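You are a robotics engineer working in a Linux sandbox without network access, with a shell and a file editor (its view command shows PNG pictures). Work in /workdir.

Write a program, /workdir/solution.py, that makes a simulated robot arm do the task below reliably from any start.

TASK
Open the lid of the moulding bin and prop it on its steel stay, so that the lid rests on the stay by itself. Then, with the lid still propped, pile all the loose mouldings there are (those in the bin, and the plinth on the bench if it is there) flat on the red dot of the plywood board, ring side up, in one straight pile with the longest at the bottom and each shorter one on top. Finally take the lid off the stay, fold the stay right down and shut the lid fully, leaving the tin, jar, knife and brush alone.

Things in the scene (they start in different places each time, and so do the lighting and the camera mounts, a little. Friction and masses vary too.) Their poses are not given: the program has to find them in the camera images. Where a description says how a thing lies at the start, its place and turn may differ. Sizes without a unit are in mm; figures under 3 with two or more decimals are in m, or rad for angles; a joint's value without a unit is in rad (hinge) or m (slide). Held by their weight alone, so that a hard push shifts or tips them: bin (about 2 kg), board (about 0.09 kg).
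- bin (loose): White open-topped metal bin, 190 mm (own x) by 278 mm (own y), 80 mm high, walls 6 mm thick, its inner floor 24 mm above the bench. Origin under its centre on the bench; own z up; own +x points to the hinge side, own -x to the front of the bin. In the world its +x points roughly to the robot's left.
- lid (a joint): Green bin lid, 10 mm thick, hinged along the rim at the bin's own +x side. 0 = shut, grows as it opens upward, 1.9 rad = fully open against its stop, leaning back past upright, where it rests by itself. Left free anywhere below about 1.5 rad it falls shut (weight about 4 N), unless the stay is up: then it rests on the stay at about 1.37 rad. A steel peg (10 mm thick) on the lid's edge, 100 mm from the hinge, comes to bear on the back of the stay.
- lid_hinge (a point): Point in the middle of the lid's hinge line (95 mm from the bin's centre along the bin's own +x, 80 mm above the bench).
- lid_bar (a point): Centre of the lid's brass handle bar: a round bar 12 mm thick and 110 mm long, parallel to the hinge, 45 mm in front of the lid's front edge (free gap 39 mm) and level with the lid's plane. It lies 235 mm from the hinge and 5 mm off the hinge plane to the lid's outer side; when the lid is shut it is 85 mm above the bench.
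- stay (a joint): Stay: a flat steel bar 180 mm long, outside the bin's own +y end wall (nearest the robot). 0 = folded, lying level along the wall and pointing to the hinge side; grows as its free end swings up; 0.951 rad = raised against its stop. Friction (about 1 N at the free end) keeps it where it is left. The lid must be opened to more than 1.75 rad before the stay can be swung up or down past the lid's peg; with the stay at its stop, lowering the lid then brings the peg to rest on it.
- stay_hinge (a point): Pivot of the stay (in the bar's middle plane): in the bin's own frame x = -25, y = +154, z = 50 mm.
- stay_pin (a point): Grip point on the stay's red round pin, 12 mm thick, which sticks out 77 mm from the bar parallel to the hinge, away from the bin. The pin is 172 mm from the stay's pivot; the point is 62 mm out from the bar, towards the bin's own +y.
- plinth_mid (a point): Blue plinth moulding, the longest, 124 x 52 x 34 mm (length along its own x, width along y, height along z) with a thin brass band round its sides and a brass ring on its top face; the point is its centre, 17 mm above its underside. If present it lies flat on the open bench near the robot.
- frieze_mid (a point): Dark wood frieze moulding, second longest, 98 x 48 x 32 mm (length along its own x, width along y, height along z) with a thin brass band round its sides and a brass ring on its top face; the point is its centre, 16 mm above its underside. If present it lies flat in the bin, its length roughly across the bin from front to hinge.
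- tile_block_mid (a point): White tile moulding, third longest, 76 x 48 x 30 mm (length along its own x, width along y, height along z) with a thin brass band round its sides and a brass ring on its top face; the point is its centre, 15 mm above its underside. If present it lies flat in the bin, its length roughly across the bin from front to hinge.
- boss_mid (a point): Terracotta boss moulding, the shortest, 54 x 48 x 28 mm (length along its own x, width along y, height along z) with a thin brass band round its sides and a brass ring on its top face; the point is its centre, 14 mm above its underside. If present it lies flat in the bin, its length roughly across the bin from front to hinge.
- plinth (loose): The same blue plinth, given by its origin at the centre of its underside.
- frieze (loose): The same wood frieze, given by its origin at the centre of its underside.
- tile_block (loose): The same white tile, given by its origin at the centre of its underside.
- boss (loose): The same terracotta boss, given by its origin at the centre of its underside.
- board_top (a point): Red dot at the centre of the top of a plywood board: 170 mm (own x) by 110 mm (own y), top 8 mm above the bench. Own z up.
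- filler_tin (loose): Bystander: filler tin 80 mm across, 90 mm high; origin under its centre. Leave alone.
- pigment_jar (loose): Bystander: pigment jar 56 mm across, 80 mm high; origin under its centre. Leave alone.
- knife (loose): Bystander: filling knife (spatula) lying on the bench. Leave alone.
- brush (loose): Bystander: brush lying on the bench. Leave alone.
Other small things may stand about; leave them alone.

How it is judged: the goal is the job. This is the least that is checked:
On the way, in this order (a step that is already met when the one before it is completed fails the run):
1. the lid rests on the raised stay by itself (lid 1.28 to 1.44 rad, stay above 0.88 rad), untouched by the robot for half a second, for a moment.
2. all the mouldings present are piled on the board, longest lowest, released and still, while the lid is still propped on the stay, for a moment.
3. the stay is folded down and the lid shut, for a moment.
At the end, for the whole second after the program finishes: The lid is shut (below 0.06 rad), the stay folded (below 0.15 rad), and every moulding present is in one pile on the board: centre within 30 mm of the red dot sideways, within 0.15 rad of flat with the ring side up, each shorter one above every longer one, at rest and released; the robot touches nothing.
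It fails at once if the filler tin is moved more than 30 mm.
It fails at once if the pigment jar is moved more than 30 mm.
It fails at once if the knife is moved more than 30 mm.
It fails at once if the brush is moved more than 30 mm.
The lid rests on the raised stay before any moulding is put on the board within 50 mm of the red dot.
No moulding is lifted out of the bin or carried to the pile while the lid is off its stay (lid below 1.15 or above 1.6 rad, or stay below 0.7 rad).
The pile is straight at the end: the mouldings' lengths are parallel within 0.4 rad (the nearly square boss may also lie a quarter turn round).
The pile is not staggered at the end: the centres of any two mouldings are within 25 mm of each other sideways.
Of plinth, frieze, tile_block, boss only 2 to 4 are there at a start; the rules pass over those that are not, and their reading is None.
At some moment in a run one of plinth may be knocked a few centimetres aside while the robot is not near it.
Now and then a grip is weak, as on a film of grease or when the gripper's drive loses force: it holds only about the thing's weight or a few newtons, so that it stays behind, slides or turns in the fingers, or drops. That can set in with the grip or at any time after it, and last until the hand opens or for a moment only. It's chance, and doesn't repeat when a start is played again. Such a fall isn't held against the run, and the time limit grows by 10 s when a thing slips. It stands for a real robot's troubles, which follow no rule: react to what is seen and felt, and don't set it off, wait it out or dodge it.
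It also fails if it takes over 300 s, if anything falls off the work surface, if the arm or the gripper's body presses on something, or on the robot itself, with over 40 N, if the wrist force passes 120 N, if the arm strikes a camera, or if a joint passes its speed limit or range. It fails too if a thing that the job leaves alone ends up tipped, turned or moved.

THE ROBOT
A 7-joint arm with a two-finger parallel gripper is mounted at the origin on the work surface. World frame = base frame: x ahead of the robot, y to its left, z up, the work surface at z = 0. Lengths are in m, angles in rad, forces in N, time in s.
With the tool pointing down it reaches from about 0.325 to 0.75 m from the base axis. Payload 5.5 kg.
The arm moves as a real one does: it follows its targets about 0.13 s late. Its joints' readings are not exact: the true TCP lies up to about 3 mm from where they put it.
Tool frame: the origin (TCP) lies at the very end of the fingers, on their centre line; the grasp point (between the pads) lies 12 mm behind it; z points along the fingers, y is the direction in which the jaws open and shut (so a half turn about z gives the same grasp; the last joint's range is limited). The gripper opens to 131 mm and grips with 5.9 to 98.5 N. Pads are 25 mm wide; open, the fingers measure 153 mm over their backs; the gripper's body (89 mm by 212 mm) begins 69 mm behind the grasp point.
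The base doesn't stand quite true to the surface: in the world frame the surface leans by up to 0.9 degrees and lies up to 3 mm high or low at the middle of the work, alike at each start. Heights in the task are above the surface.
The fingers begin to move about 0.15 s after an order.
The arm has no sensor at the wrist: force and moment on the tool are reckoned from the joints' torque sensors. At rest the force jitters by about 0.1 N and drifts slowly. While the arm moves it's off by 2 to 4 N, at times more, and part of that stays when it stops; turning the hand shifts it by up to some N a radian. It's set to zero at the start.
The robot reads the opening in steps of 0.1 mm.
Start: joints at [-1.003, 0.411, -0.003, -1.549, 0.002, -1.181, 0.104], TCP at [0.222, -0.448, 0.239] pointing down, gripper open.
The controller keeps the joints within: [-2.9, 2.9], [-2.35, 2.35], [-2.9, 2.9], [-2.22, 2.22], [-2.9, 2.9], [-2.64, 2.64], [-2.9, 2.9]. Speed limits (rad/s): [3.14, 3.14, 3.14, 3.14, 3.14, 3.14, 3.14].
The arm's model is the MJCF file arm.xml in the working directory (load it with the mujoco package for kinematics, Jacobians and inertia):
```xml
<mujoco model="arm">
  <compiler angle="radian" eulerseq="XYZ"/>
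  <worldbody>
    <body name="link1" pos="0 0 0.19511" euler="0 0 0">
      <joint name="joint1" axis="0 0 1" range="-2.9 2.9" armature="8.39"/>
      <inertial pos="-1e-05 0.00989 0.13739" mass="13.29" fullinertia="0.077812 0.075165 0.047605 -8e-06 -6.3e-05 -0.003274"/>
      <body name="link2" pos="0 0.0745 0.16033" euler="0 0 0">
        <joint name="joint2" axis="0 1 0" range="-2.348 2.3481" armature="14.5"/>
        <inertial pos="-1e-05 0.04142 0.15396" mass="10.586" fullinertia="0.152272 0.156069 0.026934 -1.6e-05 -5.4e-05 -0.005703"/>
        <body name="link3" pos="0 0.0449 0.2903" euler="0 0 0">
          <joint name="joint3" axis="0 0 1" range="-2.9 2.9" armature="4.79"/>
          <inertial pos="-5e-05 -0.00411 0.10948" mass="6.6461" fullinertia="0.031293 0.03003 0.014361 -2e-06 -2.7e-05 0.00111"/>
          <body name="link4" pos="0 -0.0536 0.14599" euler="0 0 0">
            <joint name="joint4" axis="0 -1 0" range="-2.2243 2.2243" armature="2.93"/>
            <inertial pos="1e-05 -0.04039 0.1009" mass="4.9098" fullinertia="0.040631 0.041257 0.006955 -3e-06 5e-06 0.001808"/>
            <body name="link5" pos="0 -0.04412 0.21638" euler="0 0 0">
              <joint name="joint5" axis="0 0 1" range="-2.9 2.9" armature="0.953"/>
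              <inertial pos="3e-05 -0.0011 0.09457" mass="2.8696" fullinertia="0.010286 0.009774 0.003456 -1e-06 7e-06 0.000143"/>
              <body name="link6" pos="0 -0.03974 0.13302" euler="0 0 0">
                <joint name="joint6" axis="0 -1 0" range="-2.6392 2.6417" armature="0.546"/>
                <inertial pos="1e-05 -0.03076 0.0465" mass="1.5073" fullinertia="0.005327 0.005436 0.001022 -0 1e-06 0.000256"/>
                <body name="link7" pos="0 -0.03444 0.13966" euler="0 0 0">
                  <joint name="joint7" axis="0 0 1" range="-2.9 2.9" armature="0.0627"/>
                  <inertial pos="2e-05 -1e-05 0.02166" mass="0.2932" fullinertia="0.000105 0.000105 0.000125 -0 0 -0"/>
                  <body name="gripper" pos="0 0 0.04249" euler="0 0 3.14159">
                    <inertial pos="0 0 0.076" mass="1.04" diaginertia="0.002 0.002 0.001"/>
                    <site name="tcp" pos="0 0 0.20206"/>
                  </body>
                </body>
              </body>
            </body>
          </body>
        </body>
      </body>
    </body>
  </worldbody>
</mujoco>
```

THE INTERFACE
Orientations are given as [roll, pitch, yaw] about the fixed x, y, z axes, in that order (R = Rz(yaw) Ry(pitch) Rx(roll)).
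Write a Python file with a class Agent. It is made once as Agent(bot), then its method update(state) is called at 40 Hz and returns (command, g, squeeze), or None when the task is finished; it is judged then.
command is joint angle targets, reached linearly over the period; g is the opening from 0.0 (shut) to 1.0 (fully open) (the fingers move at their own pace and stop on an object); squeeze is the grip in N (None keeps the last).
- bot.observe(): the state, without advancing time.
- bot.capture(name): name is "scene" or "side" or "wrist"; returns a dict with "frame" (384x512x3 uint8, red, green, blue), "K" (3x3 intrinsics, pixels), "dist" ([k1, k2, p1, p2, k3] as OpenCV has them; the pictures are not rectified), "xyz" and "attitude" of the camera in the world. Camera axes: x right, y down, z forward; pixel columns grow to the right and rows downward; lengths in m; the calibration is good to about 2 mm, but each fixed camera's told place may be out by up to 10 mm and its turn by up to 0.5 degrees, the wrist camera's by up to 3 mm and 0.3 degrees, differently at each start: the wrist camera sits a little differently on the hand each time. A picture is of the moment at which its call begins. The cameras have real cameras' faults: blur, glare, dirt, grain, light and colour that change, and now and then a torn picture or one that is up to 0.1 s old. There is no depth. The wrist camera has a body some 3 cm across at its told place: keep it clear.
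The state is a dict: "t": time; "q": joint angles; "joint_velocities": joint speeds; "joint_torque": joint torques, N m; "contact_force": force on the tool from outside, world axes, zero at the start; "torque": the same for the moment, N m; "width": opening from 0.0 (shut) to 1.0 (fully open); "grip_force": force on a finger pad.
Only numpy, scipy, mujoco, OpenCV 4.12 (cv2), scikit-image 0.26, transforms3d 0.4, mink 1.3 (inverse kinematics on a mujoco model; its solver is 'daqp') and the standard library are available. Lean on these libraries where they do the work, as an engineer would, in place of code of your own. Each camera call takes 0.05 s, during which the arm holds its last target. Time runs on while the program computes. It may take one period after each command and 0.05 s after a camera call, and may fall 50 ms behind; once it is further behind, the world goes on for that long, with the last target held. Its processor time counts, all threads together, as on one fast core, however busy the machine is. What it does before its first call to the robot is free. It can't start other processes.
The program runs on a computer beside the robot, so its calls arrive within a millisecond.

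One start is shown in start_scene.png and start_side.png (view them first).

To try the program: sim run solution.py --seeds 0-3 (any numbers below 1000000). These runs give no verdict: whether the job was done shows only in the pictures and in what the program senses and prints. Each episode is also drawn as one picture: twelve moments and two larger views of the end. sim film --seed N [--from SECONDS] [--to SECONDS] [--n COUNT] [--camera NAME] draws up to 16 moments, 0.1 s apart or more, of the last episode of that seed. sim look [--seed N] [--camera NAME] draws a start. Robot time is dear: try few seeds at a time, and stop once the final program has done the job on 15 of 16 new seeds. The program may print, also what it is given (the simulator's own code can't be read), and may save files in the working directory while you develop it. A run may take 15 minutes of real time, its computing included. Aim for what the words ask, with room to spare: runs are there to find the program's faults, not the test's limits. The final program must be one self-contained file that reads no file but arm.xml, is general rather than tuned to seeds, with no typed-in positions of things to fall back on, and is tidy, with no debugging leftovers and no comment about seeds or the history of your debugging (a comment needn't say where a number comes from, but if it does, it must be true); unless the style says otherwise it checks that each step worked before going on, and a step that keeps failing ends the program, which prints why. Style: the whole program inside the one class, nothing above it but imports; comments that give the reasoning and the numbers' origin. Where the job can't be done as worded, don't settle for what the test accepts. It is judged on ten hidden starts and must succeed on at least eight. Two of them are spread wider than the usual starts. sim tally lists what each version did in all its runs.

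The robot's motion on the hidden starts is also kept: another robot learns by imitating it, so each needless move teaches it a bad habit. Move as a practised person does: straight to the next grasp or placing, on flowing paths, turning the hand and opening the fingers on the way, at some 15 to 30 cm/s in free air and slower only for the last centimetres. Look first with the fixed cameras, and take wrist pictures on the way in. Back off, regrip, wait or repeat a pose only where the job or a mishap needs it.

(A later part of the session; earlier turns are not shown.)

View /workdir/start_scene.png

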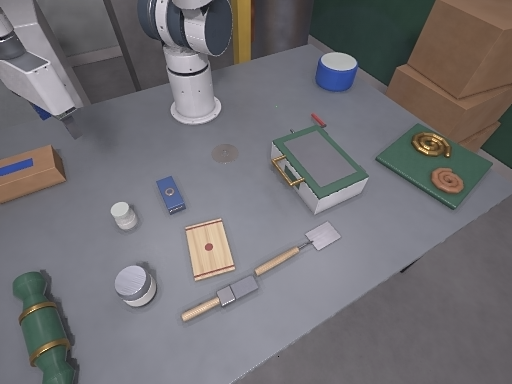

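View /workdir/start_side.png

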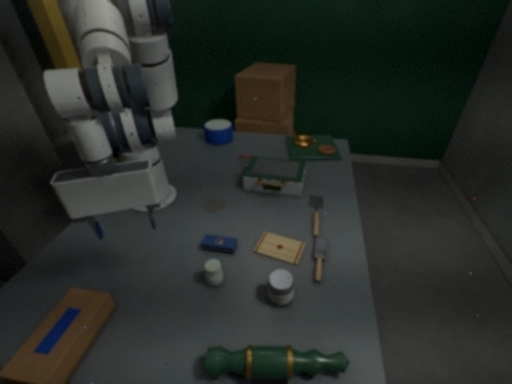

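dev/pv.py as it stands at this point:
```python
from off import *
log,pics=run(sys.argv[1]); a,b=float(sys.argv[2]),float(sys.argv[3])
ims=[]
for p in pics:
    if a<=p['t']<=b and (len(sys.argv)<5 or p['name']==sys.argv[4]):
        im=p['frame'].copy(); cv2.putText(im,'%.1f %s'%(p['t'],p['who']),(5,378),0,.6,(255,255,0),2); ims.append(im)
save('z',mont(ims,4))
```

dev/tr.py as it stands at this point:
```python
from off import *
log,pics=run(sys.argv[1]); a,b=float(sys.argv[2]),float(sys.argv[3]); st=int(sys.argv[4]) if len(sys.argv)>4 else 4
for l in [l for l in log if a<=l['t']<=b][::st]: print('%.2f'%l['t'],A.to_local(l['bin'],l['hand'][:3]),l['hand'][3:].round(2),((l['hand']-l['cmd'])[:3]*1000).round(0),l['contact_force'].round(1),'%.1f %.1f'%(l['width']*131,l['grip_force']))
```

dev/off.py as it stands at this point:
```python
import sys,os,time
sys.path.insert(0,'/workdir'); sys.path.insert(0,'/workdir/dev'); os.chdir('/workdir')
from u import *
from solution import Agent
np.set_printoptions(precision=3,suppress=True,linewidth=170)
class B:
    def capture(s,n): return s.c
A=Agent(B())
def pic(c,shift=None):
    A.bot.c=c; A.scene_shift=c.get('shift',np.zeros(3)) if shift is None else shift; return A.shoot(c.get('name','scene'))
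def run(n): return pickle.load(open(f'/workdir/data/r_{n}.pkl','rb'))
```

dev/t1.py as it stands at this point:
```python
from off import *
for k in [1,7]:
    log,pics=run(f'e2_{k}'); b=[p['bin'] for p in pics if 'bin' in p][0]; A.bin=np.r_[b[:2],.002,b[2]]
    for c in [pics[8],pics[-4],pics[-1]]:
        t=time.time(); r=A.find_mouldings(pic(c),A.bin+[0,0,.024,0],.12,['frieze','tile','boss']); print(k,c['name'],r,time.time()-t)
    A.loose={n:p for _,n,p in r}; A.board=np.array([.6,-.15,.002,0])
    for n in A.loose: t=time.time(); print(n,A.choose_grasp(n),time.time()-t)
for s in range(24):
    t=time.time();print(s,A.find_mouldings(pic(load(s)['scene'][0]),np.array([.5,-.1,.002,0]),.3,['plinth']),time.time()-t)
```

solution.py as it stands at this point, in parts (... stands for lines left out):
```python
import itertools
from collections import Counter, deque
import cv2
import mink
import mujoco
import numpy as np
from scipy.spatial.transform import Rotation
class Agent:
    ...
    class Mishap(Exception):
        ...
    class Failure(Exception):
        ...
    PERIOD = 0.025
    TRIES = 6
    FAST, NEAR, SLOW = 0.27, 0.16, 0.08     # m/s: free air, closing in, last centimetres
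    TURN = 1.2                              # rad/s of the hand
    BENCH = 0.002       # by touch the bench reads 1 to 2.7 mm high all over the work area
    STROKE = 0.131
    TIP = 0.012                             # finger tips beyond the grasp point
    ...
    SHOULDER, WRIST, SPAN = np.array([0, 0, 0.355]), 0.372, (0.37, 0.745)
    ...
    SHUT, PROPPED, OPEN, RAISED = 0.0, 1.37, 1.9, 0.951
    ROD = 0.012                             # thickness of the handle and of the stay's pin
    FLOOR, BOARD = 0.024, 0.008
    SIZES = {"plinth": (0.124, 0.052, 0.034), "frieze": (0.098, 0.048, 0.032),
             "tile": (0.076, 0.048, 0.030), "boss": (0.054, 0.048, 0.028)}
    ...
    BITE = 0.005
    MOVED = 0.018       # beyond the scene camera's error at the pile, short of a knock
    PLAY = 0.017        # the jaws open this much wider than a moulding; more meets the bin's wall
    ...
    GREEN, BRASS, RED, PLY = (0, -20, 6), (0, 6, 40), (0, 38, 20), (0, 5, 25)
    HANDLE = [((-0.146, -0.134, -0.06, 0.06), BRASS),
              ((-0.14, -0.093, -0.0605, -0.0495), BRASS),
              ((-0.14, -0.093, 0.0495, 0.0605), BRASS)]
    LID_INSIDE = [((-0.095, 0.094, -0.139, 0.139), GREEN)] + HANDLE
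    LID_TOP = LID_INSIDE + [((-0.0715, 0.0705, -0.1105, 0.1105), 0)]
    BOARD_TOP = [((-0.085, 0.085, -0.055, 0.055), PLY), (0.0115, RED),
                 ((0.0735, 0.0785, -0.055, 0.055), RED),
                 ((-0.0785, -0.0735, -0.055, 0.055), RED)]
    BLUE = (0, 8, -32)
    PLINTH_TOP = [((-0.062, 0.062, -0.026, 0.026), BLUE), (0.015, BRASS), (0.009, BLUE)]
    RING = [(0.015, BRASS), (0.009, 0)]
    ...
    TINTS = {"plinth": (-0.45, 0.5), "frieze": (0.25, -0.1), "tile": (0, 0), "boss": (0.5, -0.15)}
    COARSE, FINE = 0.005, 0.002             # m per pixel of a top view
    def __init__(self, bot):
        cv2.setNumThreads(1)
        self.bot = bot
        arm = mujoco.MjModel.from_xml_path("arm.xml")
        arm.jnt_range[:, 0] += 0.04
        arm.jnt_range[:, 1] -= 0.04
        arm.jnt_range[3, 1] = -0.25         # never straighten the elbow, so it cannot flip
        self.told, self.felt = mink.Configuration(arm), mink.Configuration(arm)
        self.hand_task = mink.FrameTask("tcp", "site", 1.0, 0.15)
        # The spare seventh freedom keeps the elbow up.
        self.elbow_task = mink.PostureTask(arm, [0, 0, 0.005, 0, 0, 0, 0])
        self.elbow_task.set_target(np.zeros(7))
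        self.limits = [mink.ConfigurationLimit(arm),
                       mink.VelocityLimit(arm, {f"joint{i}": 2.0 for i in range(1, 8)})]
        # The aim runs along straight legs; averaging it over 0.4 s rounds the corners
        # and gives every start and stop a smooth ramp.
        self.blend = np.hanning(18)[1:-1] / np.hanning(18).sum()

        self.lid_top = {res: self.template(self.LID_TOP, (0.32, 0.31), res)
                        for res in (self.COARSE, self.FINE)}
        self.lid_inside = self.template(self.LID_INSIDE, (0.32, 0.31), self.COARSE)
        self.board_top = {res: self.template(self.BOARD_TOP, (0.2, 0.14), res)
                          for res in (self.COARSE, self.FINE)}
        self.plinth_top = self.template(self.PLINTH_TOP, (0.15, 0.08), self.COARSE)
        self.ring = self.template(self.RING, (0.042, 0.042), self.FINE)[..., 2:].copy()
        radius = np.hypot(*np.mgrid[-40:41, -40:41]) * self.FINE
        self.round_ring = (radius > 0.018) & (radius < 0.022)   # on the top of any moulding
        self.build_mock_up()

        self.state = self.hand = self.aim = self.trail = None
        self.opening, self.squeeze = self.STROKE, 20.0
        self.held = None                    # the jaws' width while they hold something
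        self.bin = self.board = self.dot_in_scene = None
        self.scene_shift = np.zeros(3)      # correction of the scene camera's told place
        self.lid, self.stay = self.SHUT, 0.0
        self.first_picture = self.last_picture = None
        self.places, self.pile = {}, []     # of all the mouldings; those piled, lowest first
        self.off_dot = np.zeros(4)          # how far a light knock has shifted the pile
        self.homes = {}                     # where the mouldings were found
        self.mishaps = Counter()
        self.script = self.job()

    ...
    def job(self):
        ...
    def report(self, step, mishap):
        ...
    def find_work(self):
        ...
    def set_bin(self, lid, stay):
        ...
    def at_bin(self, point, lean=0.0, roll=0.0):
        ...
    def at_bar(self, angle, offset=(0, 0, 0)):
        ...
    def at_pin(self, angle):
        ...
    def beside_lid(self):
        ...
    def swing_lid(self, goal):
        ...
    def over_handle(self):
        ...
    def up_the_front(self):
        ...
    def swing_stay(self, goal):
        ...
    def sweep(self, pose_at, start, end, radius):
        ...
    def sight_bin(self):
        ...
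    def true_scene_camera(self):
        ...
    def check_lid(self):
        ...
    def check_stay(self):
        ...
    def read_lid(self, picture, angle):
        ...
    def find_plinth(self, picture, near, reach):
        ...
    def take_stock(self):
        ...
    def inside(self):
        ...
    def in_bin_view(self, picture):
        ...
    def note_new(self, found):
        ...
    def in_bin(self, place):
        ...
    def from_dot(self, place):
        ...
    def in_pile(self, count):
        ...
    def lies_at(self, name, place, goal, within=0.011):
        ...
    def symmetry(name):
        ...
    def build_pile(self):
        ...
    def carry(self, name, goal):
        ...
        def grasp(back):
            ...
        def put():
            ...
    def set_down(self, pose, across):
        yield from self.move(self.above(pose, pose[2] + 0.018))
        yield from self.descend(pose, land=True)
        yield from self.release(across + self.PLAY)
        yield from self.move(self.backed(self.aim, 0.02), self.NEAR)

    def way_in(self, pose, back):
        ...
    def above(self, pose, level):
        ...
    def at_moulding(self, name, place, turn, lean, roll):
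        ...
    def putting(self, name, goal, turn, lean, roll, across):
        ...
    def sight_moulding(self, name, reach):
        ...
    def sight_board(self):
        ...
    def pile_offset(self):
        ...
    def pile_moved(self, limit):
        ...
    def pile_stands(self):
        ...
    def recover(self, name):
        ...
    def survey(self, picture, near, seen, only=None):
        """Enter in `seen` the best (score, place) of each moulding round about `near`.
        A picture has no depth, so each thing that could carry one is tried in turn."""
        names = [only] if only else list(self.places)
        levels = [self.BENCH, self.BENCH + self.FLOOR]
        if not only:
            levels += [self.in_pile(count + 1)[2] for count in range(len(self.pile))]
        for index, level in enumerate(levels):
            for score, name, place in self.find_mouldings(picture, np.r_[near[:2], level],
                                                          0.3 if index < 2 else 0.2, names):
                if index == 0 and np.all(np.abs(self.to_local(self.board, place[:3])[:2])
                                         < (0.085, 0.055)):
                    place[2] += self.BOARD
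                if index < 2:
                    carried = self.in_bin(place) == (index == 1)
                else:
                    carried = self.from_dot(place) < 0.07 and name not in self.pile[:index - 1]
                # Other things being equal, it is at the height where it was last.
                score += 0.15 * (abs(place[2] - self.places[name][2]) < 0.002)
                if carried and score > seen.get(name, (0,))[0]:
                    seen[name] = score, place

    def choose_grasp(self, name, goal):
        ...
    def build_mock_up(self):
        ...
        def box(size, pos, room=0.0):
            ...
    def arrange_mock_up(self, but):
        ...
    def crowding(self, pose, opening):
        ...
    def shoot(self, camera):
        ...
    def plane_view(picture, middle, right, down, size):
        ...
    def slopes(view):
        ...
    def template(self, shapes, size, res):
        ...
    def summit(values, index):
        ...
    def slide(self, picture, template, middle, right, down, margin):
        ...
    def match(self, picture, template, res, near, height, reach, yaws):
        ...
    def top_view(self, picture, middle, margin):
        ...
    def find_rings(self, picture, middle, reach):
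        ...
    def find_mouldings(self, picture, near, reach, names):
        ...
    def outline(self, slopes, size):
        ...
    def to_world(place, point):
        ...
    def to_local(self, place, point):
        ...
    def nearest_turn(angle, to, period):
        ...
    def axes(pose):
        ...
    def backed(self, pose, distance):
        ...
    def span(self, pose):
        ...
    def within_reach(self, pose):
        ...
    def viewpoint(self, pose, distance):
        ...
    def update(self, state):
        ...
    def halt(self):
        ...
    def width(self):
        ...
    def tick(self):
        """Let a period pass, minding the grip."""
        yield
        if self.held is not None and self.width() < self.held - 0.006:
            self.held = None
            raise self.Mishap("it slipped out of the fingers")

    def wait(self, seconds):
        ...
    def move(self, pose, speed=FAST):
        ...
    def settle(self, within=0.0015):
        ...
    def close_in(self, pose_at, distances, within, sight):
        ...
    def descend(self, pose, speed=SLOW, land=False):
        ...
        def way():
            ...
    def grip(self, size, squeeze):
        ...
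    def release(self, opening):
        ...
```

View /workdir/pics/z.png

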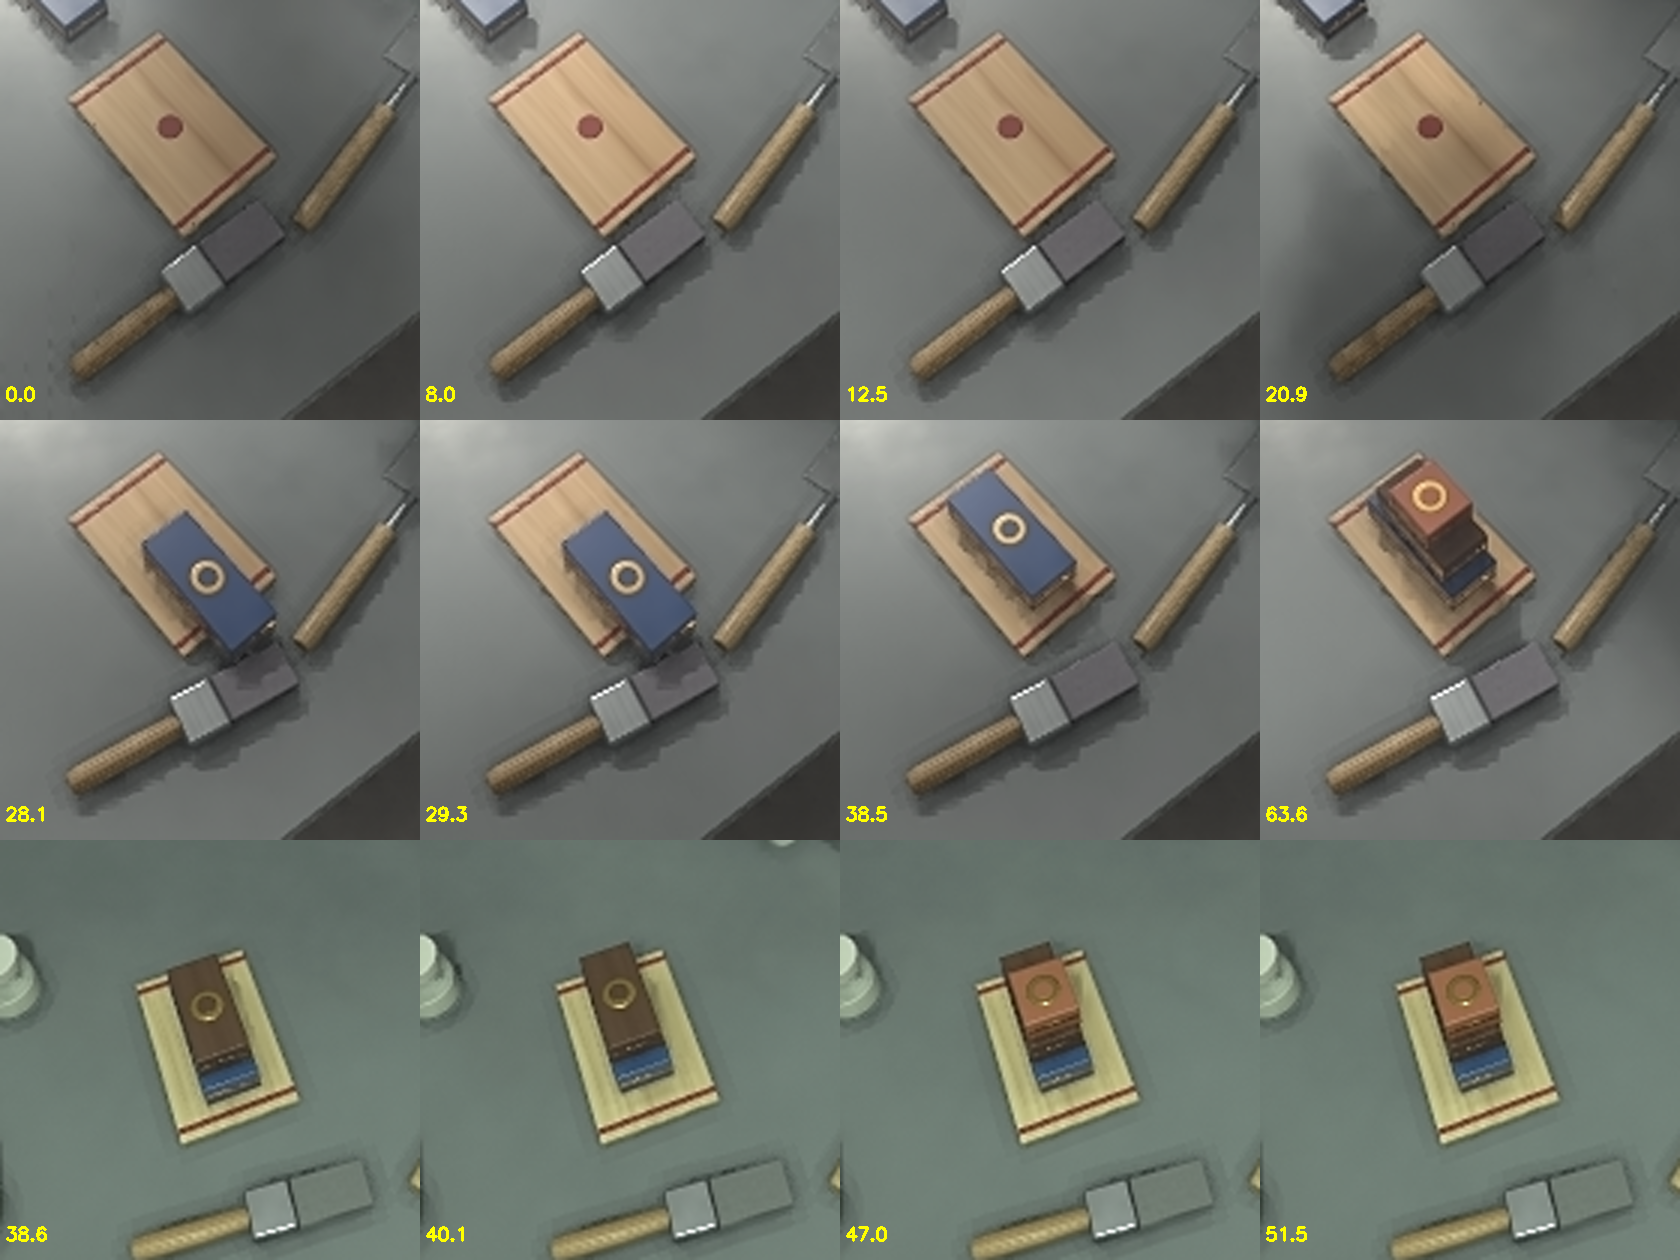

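```bash
cd /workdir && python dev/pv.py f_22 28 40; python dev/tr.py f_8 39.8 41.6 2; python dev/tr.py f_12 32.8 34.6 2
```

View /workdir/pics/z.png

```text
39.80 [-0.022 -0.073  0.049] [ 0.08 -0.    0.22] [ 0.  0. -4.] [ 4.2  0.6 -1.9] 49.9 24.4
39.85 [-0.022 -0.073  0.049] [ 0.08 -0.    0.22] [ 0.  1. -9.] [ 4.3  0.7 -1.9] 49.9 24.4
39.90 [-0.022 -0.072  0.05 ] [0.08 0.   0.22] [ -0.   3. -16.] [ 6.4  0.2 -3.6] 49.9 24.3
39.95 [-0.022 -0.069  0.05 ] [0.08 0.01 0.22] [ -3.   5. -25.] [ 6.7  0.1 -5.3] 49.9 24.2
40.00 [-0.021 -0.066  0.053] [0.08 0.02 0.22] [ -7.   8. -33.] [ 5.   0.5 -6.9] 49.9 24.2
40.05 [-0.021 -0.065  0.061] [0.08 0.02 0.22] [ -8.  11. -37.] [ 3.7  1.2 -6.3] 49.9 24.2
40.10 [-0.022 -0.067  0.072] [0.08 0.01 0.22] [ -6.  14. -36.] [ 4.6  1.  -5.1] 49.9 24.2
40.15 [-0.026 -0.069  0.084] [0.08 0.01 0.22] [ -3.  17. -32.] [ 5.3  0.6 -3. ] 49.9 24.2
40.20 [-0.029 -0.07   0.096] [0.08 0.   0.22] [ -0.  22. -25.] [ 4.7  2.  -3.7] 49.9 24.2
40.25 [-0.034 -0.07   0.106] [0.09 0.   0.22] [  2.  29. -18.] [ 5.4  2.8 -2.2] 49.9 24.2
40.30 [-0.04  -0.069  0.114] [0.1  0.   0.22] [  4.  35. -11.] [ 6.4  2.5 -2.6] 49.9 24.2
40.35 [-0.048 -0.068  0.119] [0.11 0.   0.22] [ 5. 39. -6.] [ 6.1  3.6 -1.6] 49.9 24.2
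40.45 [-0.071 -0.064  0.123] [ 0.13 -0.    0.22] [ 5. 29. -2.] [ 6.8  1.2 -3.3] 49.9 24.2
40.50 [-0.082 -0.062  0.124] [ 0.14 -0.    0.22] [ 7. 31. -1.] [ 5.7 -1.  -3.1] 49.9 24.2
40.55 [-0.089 -0.061  0.125] [ 0.16 -0.    0.22] [ 8. 38. -0.] [ 6.7  3.  -2.1] 49.9 24.2
40.60 [-0.097 -0.058  0.125] [ 0.18 -0.    0.22] [ 8. 43. -0.] [ 6.2  4.5 -2.3] 49.9 24.2
40.65 [-0.11  -0.055  0.125] [ 0.19 -0.    0.22] [ 9. 43. -0.] [ 5.5  3.1 -3.1] 49.9 24.2
40.70 [-0.124 -0.052  0.125] [ 0.21 -0.    0.22] [ 9. 41. -0.] [ 5.8  1.7 -4.8] 49.9 24.2
40.75 [-0.137 -0.048  0.125] [ 0.23 -0.    0.22] [ 8. 41.  0.] [ 7.5  1.3 -3.4] 49.9 24.2
40.80 [-0.15  -0.044  0.125] [ 0.24 -0.    0.22] [ 8. 41.  0.] [ 5.5  1.9 -3.2] 49.9 24.2
40.85 [-0.162 -0.041  0.126] [ 0.26 -0.    0.22] [ 7. 41.  1.] [ 7.   1.5 -3.8] 49.9 24.2
40.90 [-0.176 -0.038  0.127] [ 0.28 -0.    0.22] [ 7. 39.  5.] [ 6.3  1.7 -2.2] 49.9 24.2
40.95 [-0.189 -0.036  0.128] [ 0.3  -0.01  0.22] [ 7. 34. 10.] [ 7.7  1.4 -2.9] 49.9 24.2
41.00 [-0.201 -0.033  0.127] [ 0.32 -0.01  0.22] [ 6. 28. 16.] [ 4.9  1.3 -3.3] 49.9 24.2
41.05 [-0.212 -0.031  0.125] [ 0.33 -0.01  0.22] [ 5. 20. 22.] [5.6 1.8 0.3] 51.3 0.0
41.10 [-0.221 -0.028  0.121] [ 0.34 -0.01  0.22] [ 3. 12. 27.] [ 6.6 -0.2  0.6] 54.1 0.0
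41.15 [-0.226 -0.027  0.114] [ 0.35 -0.    0.22] [ 2.  7. 28.] [ 6.2 -0.1  0.4] 55.3 0.0
41.20 [-0.229 -0.028  0.107] [ 0.35 -0.01  0.22] [ 3.  3. 27.] [ 6.2  0.5 -1.3] 55.8 0.0
41.25 [-0.231 -0.028  0.098] [ 0.36 -0.01  0.22] [ 3.  2. 22.] [ 5.8  1.5 -0.8] 55.9 0.0
41.30 [-0.231 -0.027  0.089] [ 0.36 -0.    0.22] [-0.  0. -0.] [ 11.1   1.3 107.3] 50.8 67.1
41.35 [-0.235 -0.028  0.088] [ 0.36 -0.01  0.21] [ 2. -4. -1.] [ 5.2 -2.3 35.3] 41.4 17.9
41.40 [-0.236 -0.029  0.087] [ 0.36 -0.01  0.21] [ 3. -5. -2.] [12.  -7.3 33.5] 30.6 17.8
41.45 [-0.234 -0.027  0.086] [ 0.36 -0.    0.21] [ 1. -4. -3.] [ 6.5 -4.9 16.6] 19.0 8.8
41.50 [-0.232 -0.026  0.087] [ 0.36 -0.    0.22] [-0. -1. -2.] [ 5.5  5.4 19.6] 24.1 10.9
41.55 [-0.231 -0.026  0.088] [ 0.36 -0.    0.22] [-1.  0. -1.] [ 5.3  8.  32.1] 33.4 17.1
41.60 [-0.232 -0.027  0.089] [ 0.36 -0.    0.22] [ 0. -1.  0.] [ 4.9  5.3 36.4] 44.4 19.1
32.80 [-0.254  0.033  0.125] [-0.01 -0.    0.22] [-8. 42.  2.] [-0.9  0.5 -2.5] 50.1 24.2
32.85 [-0.267  0.03   0.125] [-0.02 -0.    0.22] [-8. 41.  2.] [-3.2  0.8 -1.8] 50.1 24.2
32.90 [-0.28   0.026  0.125] [-0.02 -0.    0.22] [-8. 41.  2.] [-2.8  1.6 -2.8] 50.1 24.2
32.95 [-0.293  0.023  0.125] [-0.02 -0.    0.22] [-8. 41.  2.] [-2.   0.5 -1.5] 50.1 24.2
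33.00 [-0.306  0.02   0.125] [-0.02 -0.    0.22] [-8. 41.  2.] [-1.8 -1.2 -0.7] 50.1 24.2
33.05 [-0.318  0.017  0.125] [-0.03 -0.    0.22] [-8. 41.  2.] [-0.4 -0.5 -2.2] 50.1 24.2
33.10 [-0.331  0.014  0.125] [-0.03 -0.    0.22] [-8. 41.  2.] [-0.   0.1 -2.1] 50.1 24.2
33.15 [-0.344  0.01   0.125] [-0.03 -0.    0.22] [-8. 41.  2.] [-1.7  0.2 -1. ] 50.1 24.2
33.20 [-0.357  0.007  0.125] [-0.03 -0.    0.22] [-8. 41.  2.] [-1.9 -2.  -2. ] 50.1 24.2
33.25 [-0.37   0.004  0.125] [-0.04 -0.    0.22] [-7. 39.  4.] [-1.2  0.5 -2.2] 50.1 24.2
33.30 [-0.382  0.001  0.125] [-0.04 -0.    0.22] [-6. 35.  8.] [-2.1  0.9 -0.8] 50.1 24.2
33.35 [-0.395 -0.003  0.124] [-0.04 -0.    0.22] [-5. 28. 14.] [-1.   0.1 -0.5] 50.1 24.2
33.40 [-0.406 -0.005  0.121] [-0.05 -0.    0.22] [-3. 20. 20.] [-0.9 -1.2 -0.6] 50.1 24.2
33.45 [-0.414 -0.007  0.116] [-0.05 -0.    0.22] [-1. 12. 24.] [-1.6 -2.1  2.1] 51.4 0.1
33.50 [-0.419 -0.008  0.109] [-0.05 -0.    0.22] [-1.  7. 25.] [-1.3 -1.8  1.2] 54.3 0.0
33.55 [-0.422 -0.007  0.1  ] [-0.05  0.    0.22] [-2.  5. 22.] [-1.5 -1.8 -0.3] 55.5 0.0
33.60 [-0.423 -0.008  0.091] [-0.05  0.    0.22] [-1.  4. 18.] [-2.  -0.1 -1.3] 55.8 0.0
33.65 [-0.426 -0.009  0.087] [-0.05  0.    0.22] [ 1. -3. -1.] [-9.3 -8.6 38. ] 55.9 19.6
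33.70 [-0.429 -0.01   0.087] [-0.05 -0.    0.21] [ 1. -6. -1.] [ -7.1 -10.4  49.1] 50.8 25.9
33.75 [-0.429 -0.01   0.086] [-0.05 -0.    0.21] [ 1. -5. -1.] [-2.8 -8.3 21.5] 41.5 10.1
33.80 [-0.426 -0.01   0.086] [-0.05 -0.    0.22] [ 2. -3. -2.] [-1.6 -7.1 32. ] 37.8 16.1
33.85 [-0.424 -0.01   0.087] [-0.04 -0.    0.22] [ 2. -0. -1.] [-1.5  3.  30.3] 45.6 15.1
33.90 [-0.424 -0.01   0.088] [-0.04  0.    0.22] [ 1. -1. -0.] [-3.1  0.9 30.1] 55.9 14.1
33.95 [-0.426 -0.009  0.088] [-0.05  0.    0.22] [ 0. -3. -0.] [-2.6 -5.4 26.6] 61.8 13.0
34.00 [-0.427 -0.009  0.087] [-0.05  0.    0.22] [ 0. -3. -1.] [-1.5 -6.8 25.9] 63.9 12.1
34.05 [-0.426 -0.009  0.088] [-0.05  0.    0.22] [ 1. -2. -1.] [-2.5 -5.4 27.8] 64.6 13.1
34.10 [-0.425 -0.009  0.088] [-0.05  0.    0.22] [ 1. -1. -3.] [-3.2 -4.7 27.8] 64.9 13.4
34.15 [-0.426 -0.009  0.088] [-0.05  0.    0.22] [ 0. -1. -7.] [-2.3 -4.3 23.2] 64.9 11.3
34.20 [-0.426 -0.009  0.088] [-0.05  0.    0.22] [  0.   0. -13.] [-1.2 -4.3 15. ] 64.9 7.7
34.30 [-0.422 -0.007  0.09 ] [-0.04  0.01  0.22] [ -1.   5. -18.] [-2.7  0.2 -0.7] 65.1 0.0
34.35 [-0.422 -0.006  0.092] [-0.04  0.01  0.23] [ -2.   5. -24.] [-0.4 -0.2 -2.2] 65.1 0.0
34.40 [-0.423 -0.006  0.097] [-0.05  0.01  0.23] [ -3.   5. -26.] [-1.8 -2.4 -2.9] 65.1 0.0
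34.45 [-0.423 -0.007  0.105] [-0.05  0.01  0.23] [ -2.   5. -23.] [-1.5 -0.5 -0.4] 67.9 0.0
34.50 [-0.424 -0.008  0.114] [-0.05  0.01  0.23] [  0.   4. -17.] [-1.8 -1.8 -0.6] 69.2 0.0
34.55 [-0.426 -0.01   0.123] [-0.05  0.    0.22] [  1.   2. -11.] [-0.2 -0.4 -1.6] 69.7 0.0
34.60 [-0.426 -0.01   0.128] [-0.05 -0.    0.22] [ 2.  2. -8.] [-0.7  0.   0.8] 69.8 0.0
```

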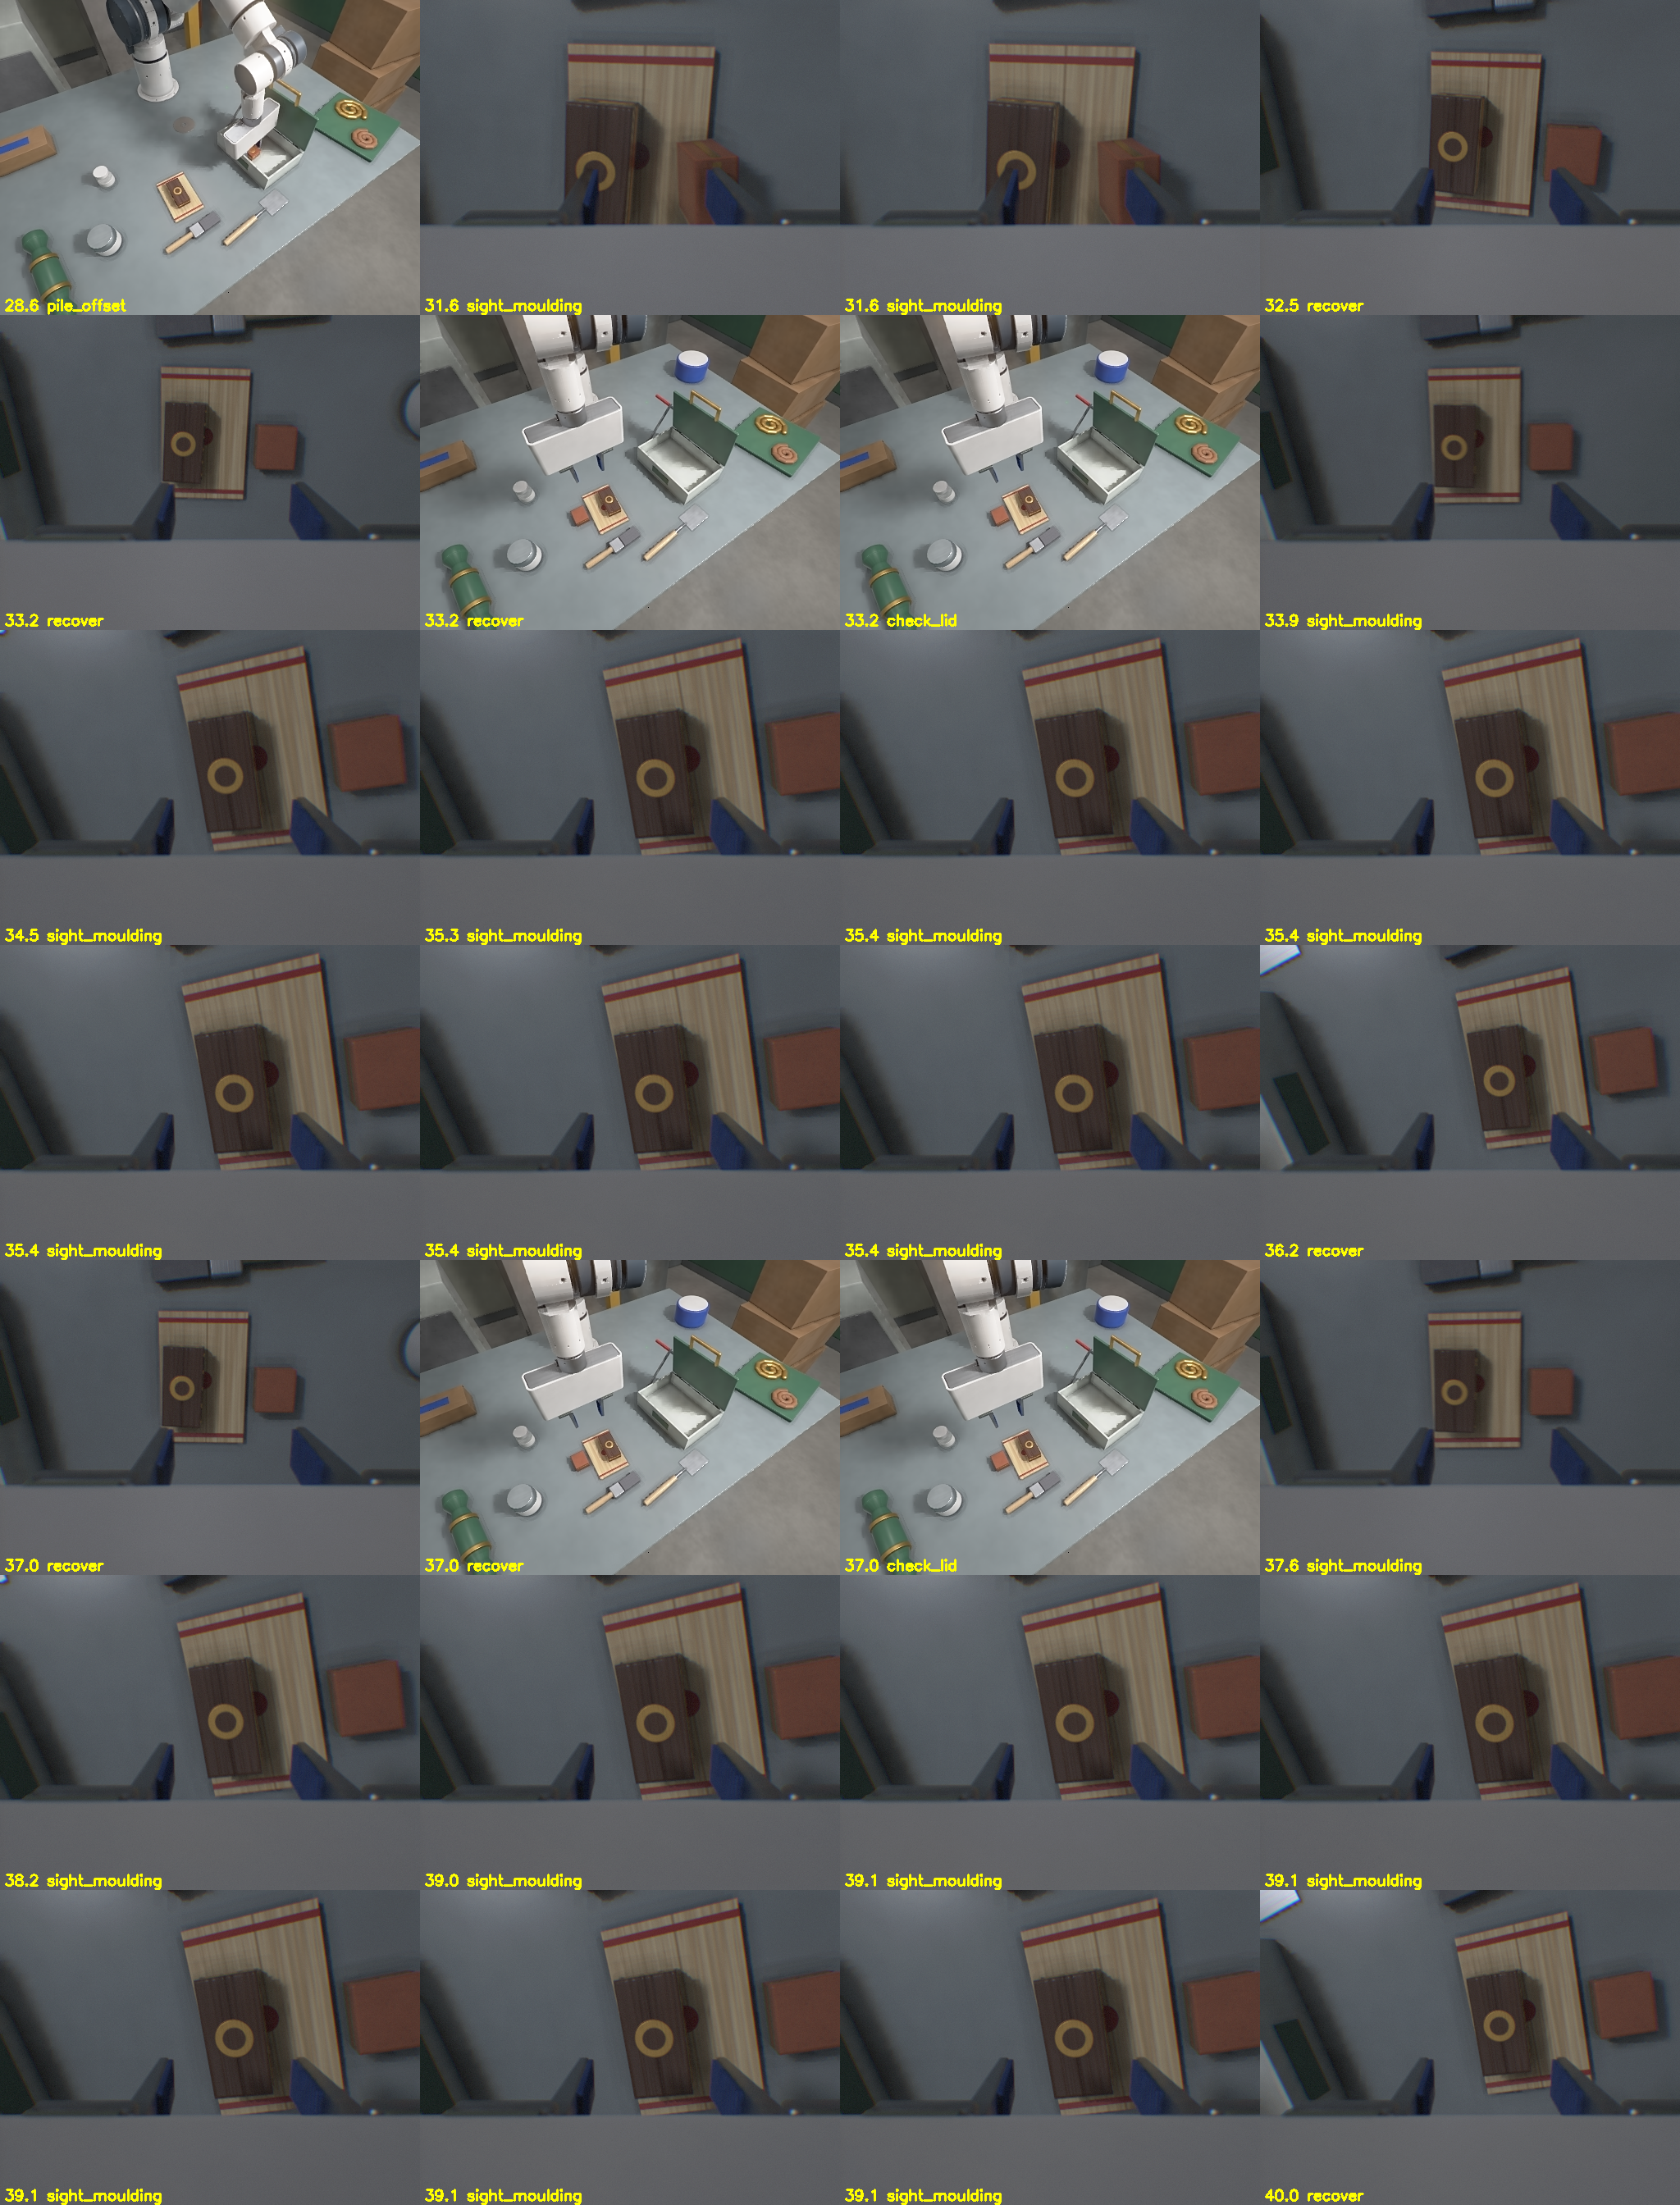

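```bash
cd /workdir && cat > dev/wk.py <<'E'
from off import *
import glob
for f in sorted(glob.glob('data/r_[bcd]_*.pkl'))+sys.argv[1:]:
    log,pics=pickle.load(open(f,'rb'))
    i=0
    while i<len(log):
        if log[i]['held']:
            j=i
            while j<len(log) and log[j]['held']: j+=1
            g=np.array([l['grip_force'] for l in log[i:j]]); w=np.array([l['width']*131 for l in log[i:j]])
            big=log[i]['held']>.03
            if (big and (g[2:].min()<18 or np.ptp(w)>2.5)) or (not big and (g[2:].min()<3.5 or np.ptp(w)>1.5)):
                print(f[7:-4],'%.1f-%.1f'%(log[i]['t'],log[j-1]['t']),'g',g[::4].round().astype(int).tolist(),'w',w[::6].round(1).tolist(),'dz',round((log[j-1]['hand'][2]-log[i]['hand'][2])*1000))
            i=j
        i+=1
E
python dev/wk.py
```

```text
b_14 33.4-33.8 g [25, 25, 18, 18, 18] w [48.7, 47.8, 47.8] dz 17
d_18 19.5-19.9 g [25, 25, 10, 10, 10] w [51.9, 51.9, 51.9, 51.6] dz 14
d_2 30.4-30.9 g [24, 24, 7, 7, 7] w [49.5, 48.0, 48.0, 47.8] dz 19
d_23 22.2-22.6 g [25, 25, 16, 15, 15] w [51.9, 51.9, 51.9, 51.1] dz 15
```

```bash
cd /workdir && python - <<'E'
s=open('solution.py').read()
def rep(a,b):
    global s
    assert s.count(a)==1,a
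    s=s.replace(a,b)
rep('''        names = [only] if only else list(self.places)
        levels''','''        levels''')
rep('''            for score, name, place in self.find_mouldings(picture, np.r_[near[:2], level],
                                                          0.3 if index < 2 else 0.2, names):
''','''            for score, name, place in self.find_mouldings(picture, np.r_[near[:2], level],
                                                          0.3 if index < 2 else 0.2, self.places):
''')
rep('''                if carried and score > seen.get(name, (0,))[0]:''','''                if carried and only in (None, name) and score > seen.get(name, (0,))[0]:''')
rep('''        yield from self.move(self.above(pose, pose[2] + 0.018))
        yield from self.descend(pose, land=True)''','''        """A moulding that has slid in the fingers may hang up to 17 mm low; by then the
        hand is slow and feels for it."""
        yield from self.move(self.above(pose, pose[2] + 0.028))
        yield from self.descend(pose, land=True)''')
rep('''            self.held = None
            raise self.Mishap("it slipped out of the fingers")''','''            self.held = None
            if self.aim[2] < self.hand[2] - 0.005:      # do not come down on what fell
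                self.halt()
            raise self.Mishap("it slipped out of the fingers")''')
open('solution.py','w').write(s)
E
cat > dev/t1.py <<'E'
from off import *
log,pics=run('f_22')
for p in pics:
    if p['who']=='recover' and 31<p['t']<38:
        A.bin,A.board,A.places,A.pile=p['bin'],p['board'],p['places'],p['pile']
        seen={}; A.survey(pic(p),p['board'],seen,only='boss' if p['name']=='scene' else None); print(p['t'],p['name'],seen)
E
python dev/t1.py
```

```text
32.45 wrist {'frieze': (np.float64(2.0102803468853248), array([ 0.606, -0.151,  0.01 , -0.087]))}
33.25 wrist {'frieze': (np.float64(1.9391731843848512), array([ 0.607, -0.152,  0.01 , -0.108]))}
33.25 scene {}
36.2 wrist {'frieze': (np.float64(1.9847235875856966), array([ 0.607, -0.152,  0.01 , -0.102]))}
37.0 wrist {'frieze': (np.float64(1.9495161319594878), array([ 0.607, -0.152,  0.01 , -0.11 ]))}
37.0 scene {}
```

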